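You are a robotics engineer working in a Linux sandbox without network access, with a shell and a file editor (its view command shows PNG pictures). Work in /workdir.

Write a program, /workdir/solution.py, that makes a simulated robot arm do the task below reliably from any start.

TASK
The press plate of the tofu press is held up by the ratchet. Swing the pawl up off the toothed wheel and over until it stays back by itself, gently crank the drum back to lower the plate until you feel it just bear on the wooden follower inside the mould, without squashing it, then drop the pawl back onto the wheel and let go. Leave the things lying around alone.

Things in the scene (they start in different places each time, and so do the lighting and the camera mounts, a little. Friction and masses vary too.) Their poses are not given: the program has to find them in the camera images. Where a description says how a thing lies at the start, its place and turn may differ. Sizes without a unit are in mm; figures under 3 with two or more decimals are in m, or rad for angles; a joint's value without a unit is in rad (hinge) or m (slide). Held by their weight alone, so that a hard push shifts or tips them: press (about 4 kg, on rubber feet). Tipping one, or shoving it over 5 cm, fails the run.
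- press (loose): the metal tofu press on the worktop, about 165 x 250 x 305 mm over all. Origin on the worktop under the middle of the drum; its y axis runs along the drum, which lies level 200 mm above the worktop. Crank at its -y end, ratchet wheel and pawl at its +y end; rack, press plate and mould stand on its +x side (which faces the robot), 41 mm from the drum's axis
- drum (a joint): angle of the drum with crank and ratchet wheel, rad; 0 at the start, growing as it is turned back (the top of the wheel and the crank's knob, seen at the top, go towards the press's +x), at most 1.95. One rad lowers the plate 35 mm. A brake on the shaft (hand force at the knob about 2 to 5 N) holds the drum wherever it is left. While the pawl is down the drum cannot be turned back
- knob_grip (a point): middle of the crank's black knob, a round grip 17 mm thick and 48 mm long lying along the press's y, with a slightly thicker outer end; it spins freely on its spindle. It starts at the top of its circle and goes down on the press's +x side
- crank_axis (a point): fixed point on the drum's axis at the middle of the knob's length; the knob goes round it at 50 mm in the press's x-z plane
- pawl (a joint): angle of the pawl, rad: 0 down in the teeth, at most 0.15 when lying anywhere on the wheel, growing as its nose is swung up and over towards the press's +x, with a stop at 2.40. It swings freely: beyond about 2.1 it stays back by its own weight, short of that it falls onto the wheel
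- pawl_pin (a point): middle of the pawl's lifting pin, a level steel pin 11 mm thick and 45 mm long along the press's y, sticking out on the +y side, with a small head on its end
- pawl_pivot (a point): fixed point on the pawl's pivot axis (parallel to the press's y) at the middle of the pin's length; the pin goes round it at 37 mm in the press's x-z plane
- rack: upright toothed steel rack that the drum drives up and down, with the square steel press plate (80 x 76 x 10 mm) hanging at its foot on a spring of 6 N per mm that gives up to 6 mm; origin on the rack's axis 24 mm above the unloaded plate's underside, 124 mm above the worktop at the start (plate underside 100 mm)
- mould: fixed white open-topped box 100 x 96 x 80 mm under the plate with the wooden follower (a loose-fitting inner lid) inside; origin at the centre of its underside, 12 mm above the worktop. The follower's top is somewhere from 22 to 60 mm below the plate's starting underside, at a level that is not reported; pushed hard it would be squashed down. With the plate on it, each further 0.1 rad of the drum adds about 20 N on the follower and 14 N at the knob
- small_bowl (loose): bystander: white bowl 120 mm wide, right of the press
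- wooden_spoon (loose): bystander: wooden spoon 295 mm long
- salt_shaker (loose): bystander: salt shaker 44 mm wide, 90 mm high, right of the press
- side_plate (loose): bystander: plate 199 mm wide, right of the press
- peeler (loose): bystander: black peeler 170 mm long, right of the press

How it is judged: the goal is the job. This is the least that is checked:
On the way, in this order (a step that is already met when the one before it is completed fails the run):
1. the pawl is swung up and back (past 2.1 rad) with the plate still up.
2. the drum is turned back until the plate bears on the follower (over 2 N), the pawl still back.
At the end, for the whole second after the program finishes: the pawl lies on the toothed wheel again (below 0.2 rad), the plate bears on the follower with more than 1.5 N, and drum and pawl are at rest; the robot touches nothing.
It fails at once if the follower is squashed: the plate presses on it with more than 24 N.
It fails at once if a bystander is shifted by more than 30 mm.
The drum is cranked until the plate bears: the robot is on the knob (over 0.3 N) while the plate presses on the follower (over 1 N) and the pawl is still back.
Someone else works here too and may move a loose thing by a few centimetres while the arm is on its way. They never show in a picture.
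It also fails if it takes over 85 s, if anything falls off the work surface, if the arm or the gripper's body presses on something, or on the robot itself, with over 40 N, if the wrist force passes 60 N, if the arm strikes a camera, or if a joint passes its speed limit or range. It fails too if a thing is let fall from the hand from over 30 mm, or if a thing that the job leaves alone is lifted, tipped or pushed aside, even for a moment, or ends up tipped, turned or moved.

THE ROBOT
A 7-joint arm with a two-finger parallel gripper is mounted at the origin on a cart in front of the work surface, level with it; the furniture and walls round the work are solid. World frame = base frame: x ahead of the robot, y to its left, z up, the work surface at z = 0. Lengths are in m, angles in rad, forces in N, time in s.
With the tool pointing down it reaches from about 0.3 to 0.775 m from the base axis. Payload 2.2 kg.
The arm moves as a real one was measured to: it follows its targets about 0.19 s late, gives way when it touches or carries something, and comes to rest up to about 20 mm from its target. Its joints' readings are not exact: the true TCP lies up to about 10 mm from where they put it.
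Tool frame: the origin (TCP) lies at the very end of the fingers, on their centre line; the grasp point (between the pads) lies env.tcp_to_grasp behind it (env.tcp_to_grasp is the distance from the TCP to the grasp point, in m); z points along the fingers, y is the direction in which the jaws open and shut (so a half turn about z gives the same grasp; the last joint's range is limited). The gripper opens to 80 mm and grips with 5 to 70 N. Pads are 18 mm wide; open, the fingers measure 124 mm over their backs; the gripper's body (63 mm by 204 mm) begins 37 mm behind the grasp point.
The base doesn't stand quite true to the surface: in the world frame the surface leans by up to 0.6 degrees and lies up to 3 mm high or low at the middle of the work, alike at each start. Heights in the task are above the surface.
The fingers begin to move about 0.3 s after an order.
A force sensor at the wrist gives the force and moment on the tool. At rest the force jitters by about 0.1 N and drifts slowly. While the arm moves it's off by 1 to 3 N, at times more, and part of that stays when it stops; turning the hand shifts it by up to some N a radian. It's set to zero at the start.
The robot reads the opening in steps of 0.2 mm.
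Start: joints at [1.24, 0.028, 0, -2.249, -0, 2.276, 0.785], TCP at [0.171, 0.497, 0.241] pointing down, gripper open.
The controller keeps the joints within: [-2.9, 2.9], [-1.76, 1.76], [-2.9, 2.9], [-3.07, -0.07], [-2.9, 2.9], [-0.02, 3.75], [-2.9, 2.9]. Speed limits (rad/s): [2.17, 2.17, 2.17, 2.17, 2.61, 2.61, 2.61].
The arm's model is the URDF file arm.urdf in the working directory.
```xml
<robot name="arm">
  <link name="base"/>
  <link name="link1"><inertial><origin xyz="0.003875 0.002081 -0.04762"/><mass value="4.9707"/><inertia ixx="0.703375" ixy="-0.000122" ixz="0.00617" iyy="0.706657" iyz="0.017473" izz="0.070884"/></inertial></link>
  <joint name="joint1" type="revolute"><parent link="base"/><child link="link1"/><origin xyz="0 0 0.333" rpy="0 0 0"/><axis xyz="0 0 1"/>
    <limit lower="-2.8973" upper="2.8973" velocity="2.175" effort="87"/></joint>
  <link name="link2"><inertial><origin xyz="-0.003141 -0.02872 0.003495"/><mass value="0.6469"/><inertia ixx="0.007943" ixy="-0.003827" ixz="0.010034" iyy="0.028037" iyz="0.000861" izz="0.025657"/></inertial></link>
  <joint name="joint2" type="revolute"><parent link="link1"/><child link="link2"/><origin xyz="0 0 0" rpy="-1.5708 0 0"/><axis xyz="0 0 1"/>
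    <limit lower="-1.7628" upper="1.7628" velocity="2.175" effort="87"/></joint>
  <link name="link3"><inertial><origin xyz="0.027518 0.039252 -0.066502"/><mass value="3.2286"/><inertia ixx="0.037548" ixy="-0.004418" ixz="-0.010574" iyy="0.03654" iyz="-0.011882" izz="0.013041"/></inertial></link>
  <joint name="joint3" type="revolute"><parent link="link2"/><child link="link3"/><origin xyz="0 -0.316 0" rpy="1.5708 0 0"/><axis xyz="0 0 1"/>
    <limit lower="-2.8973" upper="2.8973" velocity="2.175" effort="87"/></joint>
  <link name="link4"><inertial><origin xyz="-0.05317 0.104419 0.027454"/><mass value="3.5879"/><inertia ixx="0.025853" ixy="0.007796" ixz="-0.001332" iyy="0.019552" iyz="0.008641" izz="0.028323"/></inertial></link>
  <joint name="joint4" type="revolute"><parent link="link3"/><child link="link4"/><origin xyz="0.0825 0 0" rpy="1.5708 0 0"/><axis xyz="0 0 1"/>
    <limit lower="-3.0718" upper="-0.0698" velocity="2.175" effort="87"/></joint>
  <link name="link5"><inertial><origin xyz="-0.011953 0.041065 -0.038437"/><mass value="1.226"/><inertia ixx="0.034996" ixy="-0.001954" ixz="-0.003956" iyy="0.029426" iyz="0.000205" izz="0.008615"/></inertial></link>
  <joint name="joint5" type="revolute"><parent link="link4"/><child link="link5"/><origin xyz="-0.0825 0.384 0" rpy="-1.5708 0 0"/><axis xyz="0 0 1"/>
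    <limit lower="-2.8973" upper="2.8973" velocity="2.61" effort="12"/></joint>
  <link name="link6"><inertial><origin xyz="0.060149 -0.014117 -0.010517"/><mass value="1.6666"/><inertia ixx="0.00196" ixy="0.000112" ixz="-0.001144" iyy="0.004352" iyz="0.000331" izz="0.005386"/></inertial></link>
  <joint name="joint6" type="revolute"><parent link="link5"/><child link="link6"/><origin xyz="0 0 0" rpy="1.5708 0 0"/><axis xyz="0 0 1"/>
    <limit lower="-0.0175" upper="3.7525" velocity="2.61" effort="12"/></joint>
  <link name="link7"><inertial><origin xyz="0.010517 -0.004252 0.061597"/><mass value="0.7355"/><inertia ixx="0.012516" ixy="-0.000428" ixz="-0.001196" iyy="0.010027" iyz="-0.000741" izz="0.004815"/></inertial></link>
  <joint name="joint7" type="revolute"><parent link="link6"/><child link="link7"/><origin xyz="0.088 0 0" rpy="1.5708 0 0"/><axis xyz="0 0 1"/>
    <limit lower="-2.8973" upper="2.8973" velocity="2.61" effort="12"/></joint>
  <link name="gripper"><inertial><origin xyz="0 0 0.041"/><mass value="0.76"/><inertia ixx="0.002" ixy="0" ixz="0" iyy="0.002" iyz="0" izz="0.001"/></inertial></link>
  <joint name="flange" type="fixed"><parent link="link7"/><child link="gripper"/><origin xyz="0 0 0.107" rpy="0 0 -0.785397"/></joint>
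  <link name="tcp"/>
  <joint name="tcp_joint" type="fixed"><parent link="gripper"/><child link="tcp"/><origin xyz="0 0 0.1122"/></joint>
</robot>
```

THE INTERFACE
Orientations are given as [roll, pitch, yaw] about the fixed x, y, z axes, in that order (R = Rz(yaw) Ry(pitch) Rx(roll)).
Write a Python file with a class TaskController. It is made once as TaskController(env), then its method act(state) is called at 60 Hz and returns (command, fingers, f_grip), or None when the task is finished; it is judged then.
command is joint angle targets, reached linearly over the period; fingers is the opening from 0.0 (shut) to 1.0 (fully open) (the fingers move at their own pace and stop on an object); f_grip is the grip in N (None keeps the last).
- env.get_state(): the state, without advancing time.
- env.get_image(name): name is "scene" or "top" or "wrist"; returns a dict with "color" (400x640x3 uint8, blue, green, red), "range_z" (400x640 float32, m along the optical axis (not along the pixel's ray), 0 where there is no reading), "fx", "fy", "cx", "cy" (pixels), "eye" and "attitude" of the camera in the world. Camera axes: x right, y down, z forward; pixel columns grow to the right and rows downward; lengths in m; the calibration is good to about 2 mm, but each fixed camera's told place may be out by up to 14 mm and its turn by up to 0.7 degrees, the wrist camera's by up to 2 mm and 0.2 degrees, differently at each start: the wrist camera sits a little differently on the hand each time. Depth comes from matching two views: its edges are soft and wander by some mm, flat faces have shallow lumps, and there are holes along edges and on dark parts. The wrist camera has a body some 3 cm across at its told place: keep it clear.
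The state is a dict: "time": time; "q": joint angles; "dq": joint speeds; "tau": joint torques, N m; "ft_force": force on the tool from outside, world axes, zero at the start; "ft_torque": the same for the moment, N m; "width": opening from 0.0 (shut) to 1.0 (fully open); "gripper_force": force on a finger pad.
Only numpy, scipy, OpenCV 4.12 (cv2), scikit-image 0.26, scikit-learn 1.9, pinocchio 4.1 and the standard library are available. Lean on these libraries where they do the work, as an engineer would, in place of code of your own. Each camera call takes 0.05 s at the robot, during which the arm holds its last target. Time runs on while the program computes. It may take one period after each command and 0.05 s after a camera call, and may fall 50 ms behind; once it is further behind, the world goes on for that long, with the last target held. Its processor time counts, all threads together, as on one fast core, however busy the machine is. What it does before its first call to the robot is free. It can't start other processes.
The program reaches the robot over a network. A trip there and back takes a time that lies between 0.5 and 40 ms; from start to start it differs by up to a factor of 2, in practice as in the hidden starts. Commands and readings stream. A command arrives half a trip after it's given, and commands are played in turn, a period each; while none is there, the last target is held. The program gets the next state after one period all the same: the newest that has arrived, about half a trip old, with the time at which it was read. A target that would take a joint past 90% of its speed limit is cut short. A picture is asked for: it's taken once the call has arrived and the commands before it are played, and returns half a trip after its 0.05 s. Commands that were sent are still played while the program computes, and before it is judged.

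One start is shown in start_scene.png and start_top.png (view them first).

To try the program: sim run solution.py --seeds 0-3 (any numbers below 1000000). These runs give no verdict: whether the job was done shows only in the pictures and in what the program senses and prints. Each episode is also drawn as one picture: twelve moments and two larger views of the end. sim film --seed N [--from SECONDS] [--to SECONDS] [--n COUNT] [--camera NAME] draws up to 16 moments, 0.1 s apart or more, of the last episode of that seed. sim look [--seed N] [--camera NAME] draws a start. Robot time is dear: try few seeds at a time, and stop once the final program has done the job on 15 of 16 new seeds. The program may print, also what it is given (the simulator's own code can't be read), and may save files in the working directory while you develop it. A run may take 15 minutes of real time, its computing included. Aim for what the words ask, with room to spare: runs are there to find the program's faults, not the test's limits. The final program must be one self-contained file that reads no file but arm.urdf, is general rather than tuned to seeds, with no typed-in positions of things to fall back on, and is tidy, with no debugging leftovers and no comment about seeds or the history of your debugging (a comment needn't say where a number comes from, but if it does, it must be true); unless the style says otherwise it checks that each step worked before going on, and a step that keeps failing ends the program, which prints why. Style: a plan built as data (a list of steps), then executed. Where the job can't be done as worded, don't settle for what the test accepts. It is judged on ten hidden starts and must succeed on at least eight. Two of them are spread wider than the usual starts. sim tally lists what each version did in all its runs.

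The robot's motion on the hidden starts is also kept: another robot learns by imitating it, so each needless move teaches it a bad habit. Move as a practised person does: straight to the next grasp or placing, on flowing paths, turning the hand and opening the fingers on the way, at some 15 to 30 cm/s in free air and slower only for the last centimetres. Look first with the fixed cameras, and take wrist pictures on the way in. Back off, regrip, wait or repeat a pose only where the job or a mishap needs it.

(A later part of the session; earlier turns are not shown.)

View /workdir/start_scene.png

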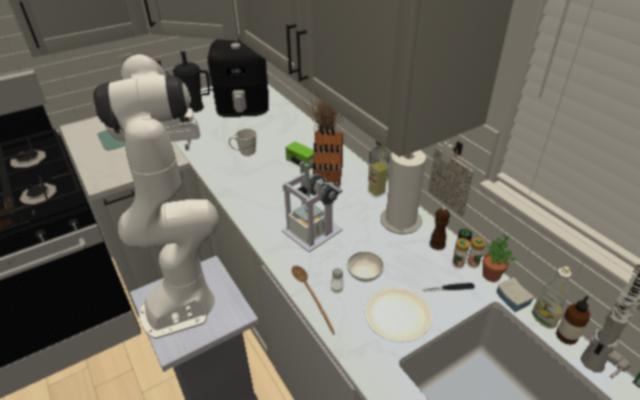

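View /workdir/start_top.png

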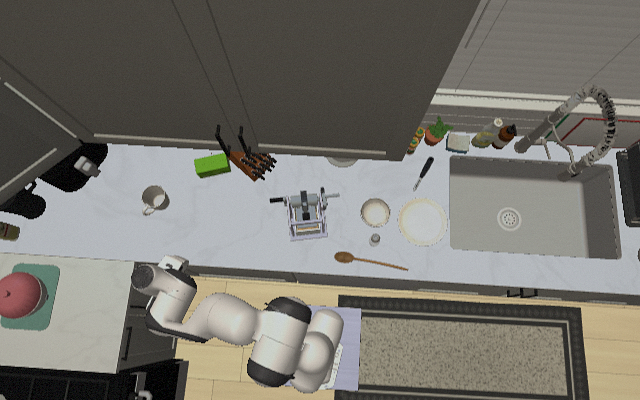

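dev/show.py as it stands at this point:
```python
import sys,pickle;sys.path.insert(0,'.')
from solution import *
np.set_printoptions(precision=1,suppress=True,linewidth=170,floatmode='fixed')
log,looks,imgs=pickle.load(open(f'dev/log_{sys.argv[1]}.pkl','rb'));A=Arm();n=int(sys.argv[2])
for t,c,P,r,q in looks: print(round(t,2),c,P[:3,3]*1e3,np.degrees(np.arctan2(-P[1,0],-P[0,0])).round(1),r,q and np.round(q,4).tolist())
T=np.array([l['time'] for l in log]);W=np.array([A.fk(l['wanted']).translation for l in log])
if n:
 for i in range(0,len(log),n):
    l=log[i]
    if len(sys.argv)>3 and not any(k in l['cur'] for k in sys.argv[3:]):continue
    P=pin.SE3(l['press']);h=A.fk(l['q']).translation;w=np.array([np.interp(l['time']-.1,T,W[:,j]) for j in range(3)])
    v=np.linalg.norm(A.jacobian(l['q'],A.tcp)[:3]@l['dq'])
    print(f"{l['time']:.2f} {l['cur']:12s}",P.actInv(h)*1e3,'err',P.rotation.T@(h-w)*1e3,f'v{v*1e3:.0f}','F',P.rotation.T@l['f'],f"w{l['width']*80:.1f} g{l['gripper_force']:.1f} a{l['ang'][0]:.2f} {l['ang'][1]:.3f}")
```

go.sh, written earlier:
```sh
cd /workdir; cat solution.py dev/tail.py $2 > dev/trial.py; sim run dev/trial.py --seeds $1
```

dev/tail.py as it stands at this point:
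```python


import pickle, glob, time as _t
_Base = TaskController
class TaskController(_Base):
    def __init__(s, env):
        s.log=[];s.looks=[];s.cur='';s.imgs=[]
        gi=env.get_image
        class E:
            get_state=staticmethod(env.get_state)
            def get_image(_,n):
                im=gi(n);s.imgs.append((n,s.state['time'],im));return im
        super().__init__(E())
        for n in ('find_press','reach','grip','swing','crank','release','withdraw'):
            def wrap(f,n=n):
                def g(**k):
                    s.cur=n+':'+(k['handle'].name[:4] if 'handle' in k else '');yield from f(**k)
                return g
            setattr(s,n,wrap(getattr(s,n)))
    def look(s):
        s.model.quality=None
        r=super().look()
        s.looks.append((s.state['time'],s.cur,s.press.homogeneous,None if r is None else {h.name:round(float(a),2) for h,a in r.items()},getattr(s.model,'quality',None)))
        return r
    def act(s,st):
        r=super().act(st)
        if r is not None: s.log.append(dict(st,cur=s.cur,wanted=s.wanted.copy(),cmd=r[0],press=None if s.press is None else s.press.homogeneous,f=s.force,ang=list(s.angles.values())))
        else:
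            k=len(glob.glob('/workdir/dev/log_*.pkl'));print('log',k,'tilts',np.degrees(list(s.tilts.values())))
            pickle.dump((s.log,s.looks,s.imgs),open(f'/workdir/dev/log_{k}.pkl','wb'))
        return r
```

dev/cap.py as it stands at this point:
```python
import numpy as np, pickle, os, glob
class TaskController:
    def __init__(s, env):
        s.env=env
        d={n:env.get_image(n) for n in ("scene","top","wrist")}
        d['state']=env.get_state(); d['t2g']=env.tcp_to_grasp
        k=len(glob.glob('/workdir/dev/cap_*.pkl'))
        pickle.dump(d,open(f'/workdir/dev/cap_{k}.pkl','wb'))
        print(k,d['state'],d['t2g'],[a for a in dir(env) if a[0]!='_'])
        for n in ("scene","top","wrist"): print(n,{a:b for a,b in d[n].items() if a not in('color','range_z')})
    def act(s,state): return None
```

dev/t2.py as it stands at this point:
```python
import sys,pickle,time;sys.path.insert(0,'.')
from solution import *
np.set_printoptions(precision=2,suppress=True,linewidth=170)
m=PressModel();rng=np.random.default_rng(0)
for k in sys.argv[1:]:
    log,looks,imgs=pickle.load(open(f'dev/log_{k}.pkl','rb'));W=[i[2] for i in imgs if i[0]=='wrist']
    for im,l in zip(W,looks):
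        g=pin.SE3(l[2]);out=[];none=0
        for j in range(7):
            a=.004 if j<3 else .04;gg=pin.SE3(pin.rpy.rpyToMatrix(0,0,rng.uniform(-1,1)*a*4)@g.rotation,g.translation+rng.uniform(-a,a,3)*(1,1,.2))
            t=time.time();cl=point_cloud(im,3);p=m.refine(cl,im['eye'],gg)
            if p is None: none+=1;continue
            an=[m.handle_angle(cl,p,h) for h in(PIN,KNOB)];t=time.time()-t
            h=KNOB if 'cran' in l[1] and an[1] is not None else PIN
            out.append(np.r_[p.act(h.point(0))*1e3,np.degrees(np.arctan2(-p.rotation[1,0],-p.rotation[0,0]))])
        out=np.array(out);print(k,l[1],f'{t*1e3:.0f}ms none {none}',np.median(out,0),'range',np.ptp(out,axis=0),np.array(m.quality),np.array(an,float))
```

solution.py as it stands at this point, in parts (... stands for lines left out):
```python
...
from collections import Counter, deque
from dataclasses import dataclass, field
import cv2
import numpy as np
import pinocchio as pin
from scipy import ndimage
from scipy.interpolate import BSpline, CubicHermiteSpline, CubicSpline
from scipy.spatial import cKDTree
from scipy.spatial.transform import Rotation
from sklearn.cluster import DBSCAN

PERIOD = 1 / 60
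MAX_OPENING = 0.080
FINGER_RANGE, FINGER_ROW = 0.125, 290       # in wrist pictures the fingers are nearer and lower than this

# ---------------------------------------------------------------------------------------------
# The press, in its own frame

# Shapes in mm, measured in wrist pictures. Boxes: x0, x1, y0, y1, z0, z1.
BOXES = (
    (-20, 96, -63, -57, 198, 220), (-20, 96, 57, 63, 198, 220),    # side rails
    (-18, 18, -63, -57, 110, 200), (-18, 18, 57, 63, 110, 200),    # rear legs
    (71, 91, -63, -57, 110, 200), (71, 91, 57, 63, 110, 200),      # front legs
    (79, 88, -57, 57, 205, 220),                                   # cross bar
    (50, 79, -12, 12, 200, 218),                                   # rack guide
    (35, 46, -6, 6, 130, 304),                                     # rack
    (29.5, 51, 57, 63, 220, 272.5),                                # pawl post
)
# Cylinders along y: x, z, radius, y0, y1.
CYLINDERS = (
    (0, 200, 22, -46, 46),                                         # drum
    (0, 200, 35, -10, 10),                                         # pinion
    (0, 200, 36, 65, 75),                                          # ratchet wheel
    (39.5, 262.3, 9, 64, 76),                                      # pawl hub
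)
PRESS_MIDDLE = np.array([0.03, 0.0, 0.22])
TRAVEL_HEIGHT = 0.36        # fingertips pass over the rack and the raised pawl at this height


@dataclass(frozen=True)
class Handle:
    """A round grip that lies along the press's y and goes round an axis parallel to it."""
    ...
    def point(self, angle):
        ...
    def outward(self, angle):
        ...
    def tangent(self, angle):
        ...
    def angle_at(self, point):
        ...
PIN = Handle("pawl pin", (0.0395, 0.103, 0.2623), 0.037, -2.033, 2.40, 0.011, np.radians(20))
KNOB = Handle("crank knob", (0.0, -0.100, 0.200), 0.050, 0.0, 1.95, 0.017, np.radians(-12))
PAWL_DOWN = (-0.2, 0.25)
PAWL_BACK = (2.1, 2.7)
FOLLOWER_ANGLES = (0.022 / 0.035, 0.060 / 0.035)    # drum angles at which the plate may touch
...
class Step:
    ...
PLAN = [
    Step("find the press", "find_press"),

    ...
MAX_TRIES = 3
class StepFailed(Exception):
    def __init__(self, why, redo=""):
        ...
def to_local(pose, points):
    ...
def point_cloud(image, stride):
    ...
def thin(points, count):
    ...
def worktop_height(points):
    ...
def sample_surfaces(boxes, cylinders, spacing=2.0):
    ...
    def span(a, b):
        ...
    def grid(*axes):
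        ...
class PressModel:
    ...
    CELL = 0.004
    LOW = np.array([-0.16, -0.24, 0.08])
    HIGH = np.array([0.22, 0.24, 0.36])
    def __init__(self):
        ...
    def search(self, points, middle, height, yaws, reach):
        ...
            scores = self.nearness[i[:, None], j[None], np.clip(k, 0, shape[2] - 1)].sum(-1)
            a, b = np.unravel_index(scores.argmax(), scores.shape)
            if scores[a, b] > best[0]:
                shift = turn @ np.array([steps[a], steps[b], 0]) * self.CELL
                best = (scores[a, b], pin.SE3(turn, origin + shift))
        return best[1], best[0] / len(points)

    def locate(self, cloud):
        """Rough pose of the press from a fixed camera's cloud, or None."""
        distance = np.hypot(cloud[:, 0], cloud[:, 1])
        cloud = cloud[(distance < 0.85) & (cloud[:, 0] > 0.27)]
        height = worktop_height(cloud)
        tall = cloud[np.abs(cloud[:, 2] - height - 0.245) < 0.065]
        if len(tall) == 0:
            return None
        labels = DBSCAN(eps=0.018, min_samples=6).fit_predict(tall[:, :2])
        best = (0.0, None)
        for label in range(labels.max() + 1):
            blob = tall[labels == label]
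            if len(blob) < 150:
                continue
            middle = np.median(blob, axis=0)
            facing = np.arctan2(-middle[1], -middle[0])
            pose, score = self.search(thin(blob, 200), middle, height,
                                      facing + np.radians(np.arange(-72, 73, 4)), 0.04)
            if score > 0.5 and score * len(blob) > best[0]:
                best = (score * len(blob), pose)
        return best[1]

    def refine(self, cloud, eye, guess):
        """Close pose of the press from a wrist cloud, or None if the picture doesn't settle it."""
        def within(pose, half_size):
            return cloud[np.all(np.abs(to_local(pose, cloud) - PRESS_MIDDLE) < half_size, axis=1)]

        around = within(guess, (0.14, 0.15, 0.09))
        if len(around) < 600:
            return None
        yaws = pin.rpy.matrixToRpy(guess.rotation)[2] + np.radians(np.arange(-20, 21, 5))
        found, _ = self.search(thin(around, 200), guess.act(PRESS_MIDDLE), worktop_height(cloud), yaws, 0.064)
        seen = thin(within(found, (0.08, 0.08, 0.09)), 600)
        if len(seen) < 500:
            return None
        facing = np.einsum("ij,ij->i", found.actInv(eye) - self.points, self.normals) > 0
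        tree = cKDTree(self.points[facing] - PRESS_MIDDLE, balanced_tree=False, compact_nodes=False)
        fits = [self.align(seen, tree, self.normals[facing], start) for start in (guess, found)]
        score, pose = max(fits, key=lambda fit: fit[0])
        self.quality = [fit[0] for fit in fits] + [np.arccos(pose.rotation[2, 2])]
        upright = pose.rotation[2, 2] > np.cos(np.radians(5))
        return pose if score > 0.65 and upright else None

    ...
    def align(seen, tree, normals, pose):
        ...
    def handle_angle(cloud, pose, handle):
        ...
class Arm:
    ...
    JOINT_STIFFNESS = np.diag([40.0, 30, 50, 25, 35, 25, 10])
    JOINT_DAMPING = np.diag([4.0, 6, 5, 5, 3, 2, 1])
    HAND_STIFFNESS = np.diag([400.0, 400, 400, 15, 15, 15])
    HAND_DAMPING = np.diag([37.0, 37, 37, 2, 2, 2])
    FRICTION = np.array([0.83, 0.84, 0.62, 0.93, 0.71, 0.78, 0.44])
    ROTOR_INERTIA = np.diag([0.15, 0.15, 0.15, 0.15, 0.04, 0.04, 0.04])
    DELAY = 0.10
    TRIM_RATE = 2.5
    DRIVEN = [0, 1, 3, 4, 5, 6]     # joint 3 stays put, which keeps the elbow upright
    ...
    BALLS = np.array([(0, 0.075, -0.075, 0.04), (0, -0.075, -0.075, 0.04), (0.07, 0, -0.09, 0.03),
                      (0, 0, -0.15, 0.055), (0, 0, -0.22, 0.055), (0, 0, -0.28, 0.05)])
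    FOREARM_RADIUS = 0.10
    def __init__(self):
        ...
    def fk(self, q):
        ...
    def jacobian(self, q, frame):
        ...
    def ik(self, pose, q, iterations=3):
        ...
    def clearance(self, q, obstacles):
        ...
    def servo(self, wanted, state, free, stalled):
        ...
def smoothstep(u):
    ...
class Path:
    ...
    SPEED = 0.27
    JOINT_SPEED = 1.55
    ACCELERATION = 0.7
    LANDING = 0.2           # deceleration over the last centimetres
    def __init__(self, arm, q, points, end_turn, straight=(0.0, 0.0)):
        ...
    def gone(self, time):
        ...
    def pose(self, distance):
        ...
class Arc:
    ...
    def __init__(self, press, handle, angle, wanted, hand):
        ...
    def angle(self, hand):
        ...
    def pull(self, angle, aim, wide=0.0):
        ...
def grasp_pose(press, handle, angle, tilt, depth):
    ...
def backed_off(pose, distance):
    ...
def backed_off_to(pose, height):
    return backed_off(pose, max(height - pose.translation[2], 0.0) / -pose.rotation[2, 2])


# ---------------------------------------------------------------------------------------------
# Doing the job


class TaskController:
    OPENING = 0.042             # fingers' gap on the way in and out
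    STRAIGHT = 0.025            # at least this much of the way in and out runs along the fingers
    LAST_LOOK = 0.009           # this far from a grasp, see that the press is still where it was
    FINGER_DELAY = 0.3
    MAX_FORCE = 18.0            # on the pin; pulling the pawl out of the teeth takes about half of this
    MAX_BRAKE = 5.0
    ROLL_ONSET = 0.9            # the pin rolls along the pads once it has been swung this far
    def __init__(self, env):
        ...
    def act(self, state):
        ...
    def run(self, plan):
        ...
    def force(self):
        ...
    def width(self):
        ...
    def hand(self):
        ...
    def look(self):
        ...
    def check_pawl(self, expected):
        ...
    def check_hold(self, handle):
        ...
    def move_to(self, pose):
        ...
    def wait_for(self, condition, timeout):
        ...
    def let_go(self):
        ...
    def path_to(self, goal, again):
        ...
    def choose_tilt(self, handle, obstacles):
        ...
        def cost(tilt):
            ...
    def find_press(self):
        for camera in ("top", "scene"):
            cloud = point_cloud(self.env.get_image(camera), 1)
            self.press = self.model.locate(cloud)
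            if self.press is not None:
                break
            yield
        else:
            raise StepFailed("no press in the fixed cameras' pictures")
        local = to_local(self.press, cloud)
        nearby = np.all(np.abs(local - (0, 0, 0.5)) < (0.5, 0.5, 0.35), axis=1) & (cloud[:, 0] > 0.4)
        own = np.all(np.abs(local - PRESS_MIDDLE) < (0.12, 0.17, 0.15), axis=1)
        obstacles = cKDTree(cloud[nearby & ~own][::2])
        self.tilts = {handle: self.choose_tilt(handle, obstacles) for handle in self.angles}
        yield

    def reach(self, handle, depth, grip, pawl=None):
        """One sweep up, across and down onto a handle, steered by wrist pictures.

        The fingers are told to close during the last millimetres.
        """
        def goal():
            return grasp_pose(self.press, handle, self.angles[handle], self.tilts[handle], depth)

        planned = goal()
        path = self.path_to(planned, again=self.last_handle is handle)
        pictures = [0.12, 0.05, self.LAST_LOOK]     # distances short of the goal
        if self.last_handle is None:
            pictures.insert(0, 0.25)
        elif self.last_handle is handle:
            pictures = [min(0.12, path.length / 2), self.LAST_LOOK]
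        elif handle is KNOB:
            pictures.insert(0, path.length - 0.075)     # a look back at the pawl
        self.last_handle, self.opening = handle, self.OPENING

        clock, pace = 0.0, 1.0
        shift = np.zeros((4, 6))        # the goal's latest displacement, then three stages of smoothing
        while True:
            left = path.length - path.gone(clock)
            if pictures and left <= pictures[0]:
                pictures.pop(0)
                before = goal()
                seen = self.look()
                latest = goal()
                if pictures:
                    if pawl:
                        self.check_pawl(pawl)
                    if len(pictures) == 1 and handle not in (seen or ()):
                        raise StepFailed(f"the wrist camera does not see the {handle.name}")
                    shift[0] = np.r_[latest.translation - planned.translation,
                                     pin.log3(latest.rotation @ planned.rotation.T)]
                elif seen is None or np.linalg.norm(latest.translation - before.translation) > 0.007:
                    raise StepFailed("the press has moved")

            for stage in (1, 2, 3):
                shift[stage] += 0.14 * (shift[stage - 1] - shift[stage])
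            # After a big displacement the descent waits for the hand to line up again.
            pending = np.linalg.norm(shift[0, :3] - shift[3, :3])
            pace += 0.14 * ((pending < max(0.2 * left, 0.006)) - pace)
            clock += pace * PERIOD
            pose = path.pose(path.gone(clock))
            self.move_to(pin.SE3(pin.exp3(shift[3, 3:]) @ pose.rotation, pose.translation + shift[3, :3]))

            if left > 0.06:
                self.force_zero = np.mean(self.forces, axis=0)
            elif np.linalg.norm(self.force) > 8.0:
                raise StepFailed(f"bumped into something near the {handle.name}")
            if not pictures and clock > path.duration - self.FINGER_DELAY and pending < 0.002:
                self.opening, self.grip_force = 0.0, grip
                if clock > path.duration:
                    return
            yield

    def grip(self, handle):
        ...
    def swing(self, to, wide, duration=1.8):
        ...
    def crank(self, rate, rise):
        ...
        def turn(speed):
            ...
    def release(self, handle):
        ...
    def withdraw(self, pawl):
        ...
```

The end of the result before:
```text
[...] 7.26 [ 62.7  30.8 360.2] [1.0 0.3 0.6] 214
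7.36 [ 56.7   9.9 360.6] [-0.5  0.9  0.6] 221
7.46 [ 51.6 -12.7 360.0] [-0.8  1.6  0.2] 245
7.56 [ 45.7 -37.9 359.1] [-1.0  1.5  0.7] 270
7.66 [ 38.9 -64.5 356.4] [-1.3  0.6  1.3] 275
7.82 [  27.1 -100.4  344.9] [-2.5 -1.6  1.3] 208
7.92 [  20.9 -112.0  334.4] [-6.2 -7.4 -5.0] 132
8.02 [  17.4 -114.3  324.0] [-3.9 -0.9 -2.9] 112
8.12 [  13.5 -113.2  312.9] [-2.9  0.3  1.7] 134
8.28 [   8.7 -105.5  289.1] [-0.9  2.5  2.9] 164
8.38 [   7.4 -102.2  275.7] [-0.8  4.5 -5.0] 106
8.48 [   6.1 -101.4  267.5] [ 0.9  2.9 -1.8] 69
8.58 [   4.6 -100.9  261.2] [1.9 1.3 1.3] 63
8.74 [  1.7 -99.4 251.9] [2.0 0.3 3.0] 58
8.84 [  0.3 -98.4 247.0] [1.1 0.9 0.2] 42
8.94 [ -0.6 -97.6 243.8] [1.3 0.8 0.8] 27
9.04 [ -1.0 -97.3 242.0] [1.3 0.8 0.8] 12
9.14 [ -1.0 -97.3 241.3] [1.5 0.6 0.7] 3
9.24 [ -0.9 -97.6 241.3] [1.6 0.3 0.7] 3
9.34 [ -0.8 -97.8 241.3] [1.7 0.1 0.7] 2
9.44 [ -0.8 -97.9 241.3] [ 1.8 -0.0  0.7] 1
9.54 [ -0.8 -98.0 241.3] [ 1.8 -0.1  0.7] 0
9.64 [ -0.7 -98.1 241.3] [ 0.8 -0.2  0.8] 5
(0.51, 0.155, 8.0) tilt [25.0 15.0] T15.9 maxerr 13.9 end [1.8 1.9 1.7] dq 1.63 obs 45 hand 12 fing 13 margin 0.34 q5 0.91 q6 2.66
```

```bash
cd /workdir; sed -i 's/pictures = \[min(0.12, path.length \/ 2), self.LAST_LOOK\]/pictures = [0.075, self.LAST_LOOK]/' solution.py; bash dev/go.sh 3-5 | grep -v picture; python dev/sum.py 10 12; for k in 10 11 12; do python dev/show.py $k 0; done
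```

```text
seed 3: ran (25.2 s)
  peaks (forces smoothed over 0.04 s; joint_speed as a share of its limit): {'wrist_N': 11.94, 'joint_speed': 0.63}; upsets: ['press was moved 25 mm at 3.0 s']
  printed:
    reach the lowered pawl: the press has moved
    The plate bears at 1.64 rad: 7.5 N on the knob, the brake taking 2.5 N.
    Done: the plate bears on the follower and the pawl is back on the wheel.
    log 12 tilts [20. 15.]
seed 4: ran (22.35 s, 0.05 s of it while the program computed)
  peaks (forces smoothed over 0.04 s; joint_speed as a share of its limit): {'wrist_N': 10.85, 'joint_speed': 0.6}
  printed:
    The plate bears at 1.09 rad: 7.1 N on the knob, the brake taking 2.5 N.
    Done: the plate bears on the follower and the pawl is back on the wheel.
    log 11 tilts [15. 15.]
seed 5: ran (24.68 s)
  peaks (forces smoothed over 0.04 s; joint_speed as a share of its limit): {'wrist_N': 12.0, 'joint_speed': 0.62}
  printed:
    The plate bears at 1.66 rad: 8.8 N on the knob, the brake taking 3.8 N.
    Done: the plate bears on the follower and the pawl is back on the wheel.
    log 10 tilts [25. 30.]
3 run
--- 10 top [521.3  89.6] -2 looks [(532, 88, -2), (527, 81, -2), (526, 80, -2), (526, 82, -2), (527, 81, -2), (532, 93, -1), (534, 95, -1), (536, 93, -1), (530, 82, -2), (527, 80, -2), (527, 82, -2), (526, 81, -2)]
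  pawl [None, 0.01, 0.0, 0.02, 2.36, None, None, {}, 2.38, 2.38, 2.36, 0.12] minscore 0.74
  swing maxF 11.5 end angle 2.27 depth~1 minw 10.6 grip F 2.1
  crank run 3.7 [3.0,4.1] peak 9.3 |F| 12.2 amax 1.669 aend 1.663 stall travel 0.028
  release push [ 3.0  0.2 -0.9 -1.0 -1.0  0.1]
  swing maxF 3.3 end angle 0.28 depth~16 minw 10.2 grip F 0.5
--- 11 top [445.7 231.2] -1 looks [(470, 220, -3), (467, 210, -3), (466, 210, -3), (464, 212, -3), (467, 211, -4), (470, 219, -3), (472, 219, -3), (470, 220, -3), (469, 213, -3), (466, 210, -4), (466, 213, -3), (464, 210, -4)]
  pawl [None, 0.01, 0.0, {}, 2.38, None, None, {}, 2.39, 2.38, 2.38, 0.14] minscore 0.79
  swing maxF 11.0 end angle 2.31 depth~3 minw 10.4 grip F 3.9
  crank run 2.6 [2.1,3.0] peak 8.0 |F| 11.1 amax 1.097 aend 1.091 stall travel 0.027
  release push [ 2.5  1.6  1.0  1.1  0.7 -0.1]
  swing maxF 2.8 end angle 0.21 depth~12 minw 10.6 grip F 0.8
--- 12 top [427.2 215.1] 26 looks [(444, 219, 24), (441, 211, 24), (439, 210, 24), (428, 232, 23), (428, 232, 24), (427, 234, 24), (428, 233, 23), (430, 248, 24), (430, 249, 25), (429, 249, 25), (431, 235, 24), (429, 232, 24), (428, 234, 24), (428, 233, 24)]
  pawl [None, 0.0, 0.0, -0.01, 0.0, 0.01, 2.36, None, None, {}, None, 2.37, 2.36, 0.13] minscore 0.71
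  swing maxF 10.2 end angle 2.38 depth~2 minw 10.6 grip F 1.0
  crank run 2.6 [2.1,3.0] peak 8.9 |F| 12.2 amax 1.652 aend 1.649 stall travel 0.030
  release push [ 5.0  1.9 -0.3 -0.3 -0.6 -0.4]
  swing maxF 3.5 end angle 0.28 depth~18 minw 10.4 grip F 0.5
2.27 reach:pawl [532.3  88.3   4.7] -1.8 {'crank knob': 0.0} [0.8638, 0.8635, 0.0264]
2.83 reach:pawl [527.5  81.1  -0.7] -2.3 {'pawl pin': 0.01} [0.8621, 0.8621, 0.0254]
3.27 reach:pawl [526.2  80.9  -1.6] -2.3 {'pawl pin': 0.0} [0.8296, 0.8296, 0.0285]
3.74 reach:pawl [526.4  82.7  -1.3] -2.0 {'pawl pin': 0.02} [0.8144, 0.8144, 0.0279]
7.58 reach:cran [527.7  82.0  -0.4] -2.4 {'pawl pin': 2.36} [0.8815, 0.8815, 0.0252]
8.76 reach:cran [532.4  94.0   4.3] -1.2 {'crank knob': 0.02} [0.8553, 0.8553, 0.0153]
9.22 reach:cran [534.7  95.2   3.9] -1.0 {'crank knob': 0.0} [0.7942, 0.7942, 0.027]
9.68 reach:cran [536.1  94.0   2.8] -0.9 {} [0.7373, 0.7298, 0.0432]
18.12 reach:pawl [530.1  82.7   2.7] -2.1 {'pawl pin': 2.38, 'crank knob': 1.69} [0.826, 0.8262, 0.0287]
18.6 reach:pawl [527.6  80.8  -0.8] -2.2 {'pawl pin': 2.38} [0.8687, 0.8687, 0.0283]
19.07 reach:pawl [527.7  82.2  -0.4] -2.3 {'pawl pin': 2.36} [0.8372, 0.8372, 0.0285]
23.32 withdraw: [526.9  81.1  -1.5] -2.2 {'pawl pin': 0.12} [0.8259, 0.8259, 0.0285]
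1.76 reach:pawl [470.6 220.6   4.7] -3.1 {'crank knob': 0.0} [0.4321, 0.8373, 0.0274]
2.32 reach:pawl [467.6 210.9   0.0] -3.4 {'pawl pin': 0.01} [0.8447, 0.8447, 0.03]
2.78 reach:pawl [466.2 210.4  -1.0] -3.4 {'pawl pin': 0.0} [0.8203, 0.8203, 0.0329]
3.26 reach:pawl [464.8 212.5  -0.9] -3.3 {} [0.8198, 0.8198, 0.0285]
7.05 reach:cran [467.2 211.5   0.4] -3.6 {'pawl pin': 2.38} [0.8443, 0.8443, 0.0284]
7.95 reach:cran [471.0 219.6   3.3] -2.9 {'crank knob': -0.01} [0.8635, 0.8635, 0.0206]
8.41 reach:cran [472.1 219.7   3.3] -2.8 {'crank knob': 0.0} [0.826, 0.826, 0.0262]
8.89 reach:cran [470.5 220.2   2.5] -2.6 {} [0.8587, 0.8587, 0.024]
15.8 reach:pawl [469.9 213.5   2.4] -3.0 {'pawl pin': 2.39, 'crank knob': 1.08} [0.7878, 0.7878, 0.031]
16.26 reach:pawl [466.6 211.0  -0.3] -3.6 {'pawl pin': 2.38} [0.83, 0.83, 0.0264]
16.76 reach:pawl [466.6 213.3   0.4] -3.1 {'pawl pin': 2.38} [0.8315, 0.8315, 0.0294]
20.98 withdraw: [464.8 210.5  -1.4] -3.6 {'pawl pin': 0.14} [0.8271, 0.8271, 0.0265]
1.91 reach:pawl [444.6 219.0   4.5] 24.2 {'crank knob': 0.01} [0.8773, 0.8773, 0.0289]
2.48 reach:pawl [441.5 211.1  -0.7] 24.1 {'pawl pin': 0.0} [0.8377, 0.8377, 0.0306]
2.96 reach:pawl [440.0 210.4  -1.6] 23.8 {'pawl pin': 0.0} [0.8225, 0.8225, 0.0333]
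3.44 reach:pawl [428.5 232.5  -1.9] 23.4 {'pawl pin': -0.01} [0.3004, 0.7115, 0.0381]
4.43 reach:pawl [428.3 232.5  -1.6] 23.7 {'pawl pin': 0.0} [0.8313, 0.8313, 0.0332]
5.07 reach:pawl [427.3 234.9  -0.8] 24.2 {'pawl pin': 0.01} [0.8009, 0.8009, 0.032]
8.88 reach:cran [428.5 233.3  -0.4] 23.5 {'pawl pin': 2.36} [0.8683, 0.8682, 0.0292]
9.83 reach:cran [430.9 248.2   6.0] 24.5 {'crank knob': 0.0} [0.863, 0.863, 0.0237]
10.32 reach:cran [430.7 249.1   5.6] 24.7 {'crank knob': 0.0} [0.8116, 0.8116, 0.0244]
10.78 reach:cran [429.6 249.7   4.9] 24.8 {} [0.8583, 0.8579, 0.0247]
18.67 reach:pawl [431.4 235.8   2.5] 24.1 {'crank knob': 1.65} [0.8226, 0.8226, 0.0337]
19.13 reach:pawl [429.2 232.7  -0.9] 23.6 {'pawl pin': 2.37} [0.8473, 0.8473, 0.0319]
19.61 reach:pawl [428.5 234.9  -0.2] 23.6 {'pawl pin': 2.36} [0.8239, 0.8239, 0.031]
23.84 withdraw: [428.4 233.0  -1.3] 24.0 {'pawl pin': 0.13} [0.8152, 0.8152, 0.0337]
```

```bash
cd /workdir; python - <<'E'
exec(open('dev/ed.py').read())
rep("from sklearn.cluster import DBSCAN\n","")
rep("        self.quality = [fit[0] for fit in fits] + [np.arccos(pose.rotation[2, 2])]\n","")
between("    def locate(","    def refine(",'''    def locate(self, cloud):
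        """Rough pose of the press from a fixed camera's cloud, or None.

        The model is tried where points at the height of its top lie thickest.
        """
        cloud = cloud[(np.hypot(cloud[:, 0], cloud[:, 1]) < 0.85) & (cloud[:, 0] > ARM_FRONT)]
        height = worktop_height(cloud)
        tall = cloud[np.abs(cloud[:, 2] - height - 0.245) < 0.065]
        untried, best = thin(tall, 400), (0.0, None)
        tree = cKDTree(tall[:, :2])
        for _ in range(3):
            if len(untried) == 0:
                break
            middle = untried[tree.query_ball_point(untried[:, :2], 0.07, return_length=True).argmax()]
            untried = untried[np.linalg.norm((untried - middle)[:, :2], axis=1) > 0.12]
            blob = tall[tree.query_ball_point(middle[:2], 0.11)]
            yaws = np.arctan2(-middle[1], -middle[0]) + np.radians(np.arange(-72, 73, 4))
            pose, score = self.search(thin(blob, 200), middle, height, yaws, 0.048)
            if len(blob) > 150 and score > 0.5 and score * len(blob) > best[0]:
                best = (score * len(blob), pose)
        return best[1]

''')
rep("MAX_OPENING = 0.080\n","MAX_OPENING = 0.080\nARM_FRONT = 0.31            # at the start, what the fixed cameras see beyond this x is not the arm\n")
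rep("(cloud[:, 0] > 0.4)","(cloud[:, 0] > ARM_FRONT)")
rep('''        seen = thin(within(found, (0.08, 0.08, 0.09)), 600)
''','''        seen = within(found, (0.08, 0.08, 0.09))
        seen = thin(seen[to_local(found, seen)[:, 1] > CRANK_FACE], 600)
''')
rep("PRESS_MIDDLE = np","CRANK_FACE = -0.068         # beyond this y lies the crank, which is not in the model\nPRESS_MIDDLE = np")
between("        planned = goal()\n","            for stage in",'''        planned, again = goal(), self.last_handle is handle
        path = self.path_to(planned, again)
        pictures = [0.075, 0.009] if again else [0.12, 0.038, 0.009]    # distances short of the goal
        if self.last_handle is None:
            pictures.insert(0, 0.25)
        elif handle is KNOB and not again:
            pictures.insert(0, path.length - 0.075)     # a look back at the pawl
        self.last_handle, self.opening = handle, self.OPENING

        clock, pace, located = 0.0, 1.0, False
        shift = np.zeros((4, 6))    # the goal's latest displacement, then three stages of smoothing
        while True:
            left = path.length - path.gone(clock)
            if pictures and left <= pictures[0]:
                pictures.pop(0)
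                before, seen, latest = goal(), self.look(), goal()
                located = located or handle in (seen or ())
                if pawl:
                    self.check_pawl(pawl)
                if len(pictures) == 1 and (seen is None or not located):
                    raise StepFailed(f"the wrist camera does not see the {handle.name}")
                # By the last picture the fingers are round the handle: they only follow it along itself.
                moved = before.actInv(latest.translation)
                if not pictures and (abs(moved[1]) > 0.010 or seen is None and not again):
                    raise StepFailed("the press has moved")
                if pictures or np.linalg.norm(moved) > 0.005:
                    shift[0] = np.r_[latest.translation - planned.translation,
                                     pin.log3(latest.rotation @ planned.rotation.T)]

''')
rep("    LAST_LOOK = 0.009           # this far from a grasp, see that the press is still where it was\n","")
save()
t=open('dev/tail.py').read()
t=t.replace("        s.model.quality=None\n","        s.model.quality=None;sc=[]\n        def al(*a):\n            r=PressModel.align(*a);sc.append(r[0]);s.model.quality=sc;return r\n        s.model.align=al\n")
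open('dev/tail.py','w').write(t)
E
cat > dev/t3.py <<'E'
import sys,pickle,time,glob;sys.path.insert(0,'.')
from solution import *
np.set_printoptions(precision=1,suppress=True,linewidth=170);m=PressModel()
yaw=lambda p:np.degrees(np.arctan2(-p.rotation[1,0],-p.rotation[0,0]))
f=lambda p:None if p is None else np.r_[p.translation[:2]*1e3,yaw(p)]
for k in range(8):
    d=pickle.load(open(f'dev/cap_{k}.pkl','rb'));c=point_cloud(d['top'],1);t=time.time();p=m.locate(c);t=time.time()-t
    own=np.all(np.abs(to_local(p,c)-(.03,0,.2))<(.12,.15,.18),axis=1)
    print(k,round(t,3),f(p),'scene',f(m.locate(point_cloud(d['scene'],1))),'without press',f(m.locate(c[~own])),'arm xmax',c[(c[:,2]>.17)&(c[:,2]<.8)&(c[:,0]<.42)&(abs(c[:,1]-.5)<.25)&~own][:,0].max().round(3))
    for x,y,a in((.57,.25,-20),(.57,.3,45),(.38,.40,50),(.39,0,-20)):
        T=pin.SE3(pin.rpy.rpyToMatrix(0,0,np.pi+np.radians(a)),np.array([x,y,p.translation[2]]));cc=c.copy();cc[own]=to_local(p,c[own])@T.rotation.T+T.translation
        r=f(m.locate(cc));print('    ',None if r is None else r-f(T),end='')
    print()
E
OMP_NUM_THREADS=1 python dev/t3.py; sed -i 's/,np.array(m.quality)//' dev/t2.py; OMP_NUM_THREADS=1 python dev/t2.py 10 12
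```

```text
0 0.029 [509.4 153.1   9.2] scene [506.2 155.3   1.5] without press None arm xmax 0.265
     [0.3 0.8 1.7]     [-2.3  2.1  5.9]     [-3.5  3.4 -0. ]     [2.  3.8 1.7]
1 0.022 [466.3 207.2   5.1] scene [473.4 180.2  -7.1] without press None arm xmax 0.248
     [-0.4 -1.1 -2.3]     [-5.   0.5 -2.2]     [-3.7 -2.9  3.4]     [-0.4 -1.2 -2.4]
2 0.027 [505.5 211.4  26.5] scene [491.1 217.6  19.3] without press None arm xmax 0.273
     [ 7.9 -1.7  1.7]     [4.7 6.5 1.9]     [-2.9  2.7 -4.8]     [ 7.7  2.  -4.5]
3 0.04 [431.6 210.8  29.8] scene [424.1 233.6  28.9] without press None arm xmax 0.255
     [ -5.2   6.1 -10.3]     [-4.7  5.1 -2.1]     [ -8.6  -0.3 -12.2]     [ 0.4  5.5 -3. ]
4 0.02 [442.3 223.7   0.5] scene [445.7 209.7  -7.9] without press None arm xmax 0.25
     [ 2.2  4.1 -6.3]     [ 1.7  4.4 -2.2]     [-9.3  4.1 -4.2]     [4.7 1.3 0.2]
5 0.019 [518.   91.7   1.5] scene [507.9  82.2 -10.4] without press None arm xmax 0.263
     [-0.1  1.9  4.6]     [-0.5  0.2  1.5]     [ 0.2 -0.1 -0.5]     [ 5.4 -3.4 -8. ]
6 0.02 [475.7 211.4  11.6] scene [481.1 226.1   6.8] without press None arm xmax 0.255
     [-0.   0.2  0.6]     [9.2 1.9 5.5]     [ 0.2 -0.1 -0.5]     [-4.4 -2.3  4.2]
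7 0.028 [450.5 350.   29.5] scene [451.8 348.9  30.7] without press None arm xmax 0.256
     [-0.2 -1.6 -2.9]     [ 1.3 -0.8 -2.8]     [ 2.8 -2.4 -0.9]     [ 1.8 -7.5  3.8]
10 reach:pawl 22ms none 0 [517.05 -11.52 251.33  -1.72] range [0.46 0.22 0.33 0.23] [nan  0.]
10 reach:pawl 21ms none 0 [513.1  -16.54 246.94  -2.29] range [0.57 0.22 0.29 0.29] [0.02  nan]
10 reach:pawl 28ms none 0 [512.41 -15.61 246.48  -2.18] range [0.17 0.41 0.51 0.06] [ 0. nan]
10 reach:pawl 21ms none 0 [512.49 -14.38 246.69  -1.88] range [0.22 0.19 0.27 0.22] [0.01  nan]
10 reach:cran 22ms none 0 [512.68 -16.13 247.    -2.36] range [0.1  0.09 0.25 0.07] [2.36  nan]
10 reach:cran 22ms none 0 [530.8  195.36 253.83  -1.24] range [0.24 0.16 0.25 0.19] [ nan 0.01]
10 reach:cran 24ms none 0 [529.53 195.55 253.36  -0.98] range [0.38 0.43 0.3  0.13] [  nan -0.01]
10 reach:cran 13ms none 0 [517.46  -7.04 248.75  -0.94] range [2.84 0.27 0.8  0.13] [nan nan]
10 reach:pawl 22ms none 0 [515.29 -14.53 250.51  -2.05] range [0.42 0.39 0.42 0.14] [2.37 1.69]
10 reach:pawl 22ms none 0 [512.91 -16.45 246.83  -2.24] range [0.18 0.14 0.35 0.09] [2.37  nan]
10 reach:pawl 22ms none 0 [512.74 -15.12 247.36  -2.33] range [0.35 0.24 0.5  0.19] [2.36  nan]
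10 withdraw: 21ms none 0 [512.34 -15.95 246.34  -2.11] range [0.29 0.1  0.14 0.32] [0.12  nan]
12 reach:pawl 23ms none 0 [474.14 124.59 252.14  24.22] range [0.67 0.62 0.59 0.43] [ nan 0.02]
12 reach:pawl 22ms none 0 [471.4  118.8  247.62  24.07] range [0.6  0.59 0.26 0.5 ] [0.01  nan]
12 reach:pawl 21ms none 0 [470.24 119.58 247.19  23.89] range [0.35 0.27 0.52 0.14] [0.01  nan]
12 reach:pawl 21ms none 0 [456.43 141.67 246.97  23.46] range [0.27 0.35 0.26 0.3 ] [ 0. nan]
12 reach:pawl 21ms none 0 [457.45 140.88 247.02  23.77] range [0.38 0.18 0.37 0.15] [-0.01   nan]
12 reach:pawl 17ms none 0 [457.25 142.91 247.62  24.13] range [0.37 0.31 0.19 0.24] [0.01  nan]
12 reach:cran 21ms none 0 [458.12 140.67 247.75  23.61] range [0.43 0.36 0.25 0.29] [2.37  nan]
12 reach:cran 22ms none 0 [383.66 338.32 255.2   24.47] range [0.53 0.23 0.32 0.19] [nan  0.]
12 reach:cran 23ms none 0 [382.9  339.28 254.83  24.64] range [0.29 0.33 0.22 0.06] [nan  0.]
12 reach:cran 20ms none 0 [460.97 152.55 251.11  24.81] range [0.19 0.29 0.37 0.14] [nan nan]
12 reach:pawl 21ms none 0 [460.54 143.46 250.8   24.11] range [0.54 0.36 0.28 0.28] [ nan 1.65]
12 reach:pawl 22ms none 0 [458.16 140.4  247.54  23.63] range [0.29 0.32 0.28 0.17] [2.38  nan]
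12 reach:pawl 21ms none 0 [457.66 142.13 247.87  23.85] range [0.45 0.26 0.41 0.35] [2.37  nan]
12 withdraw: 20ms none 0 [457.66 141.14 247.23  23.93] range [0.32 0.19 0.35 0.17] [0.13  nan]
```

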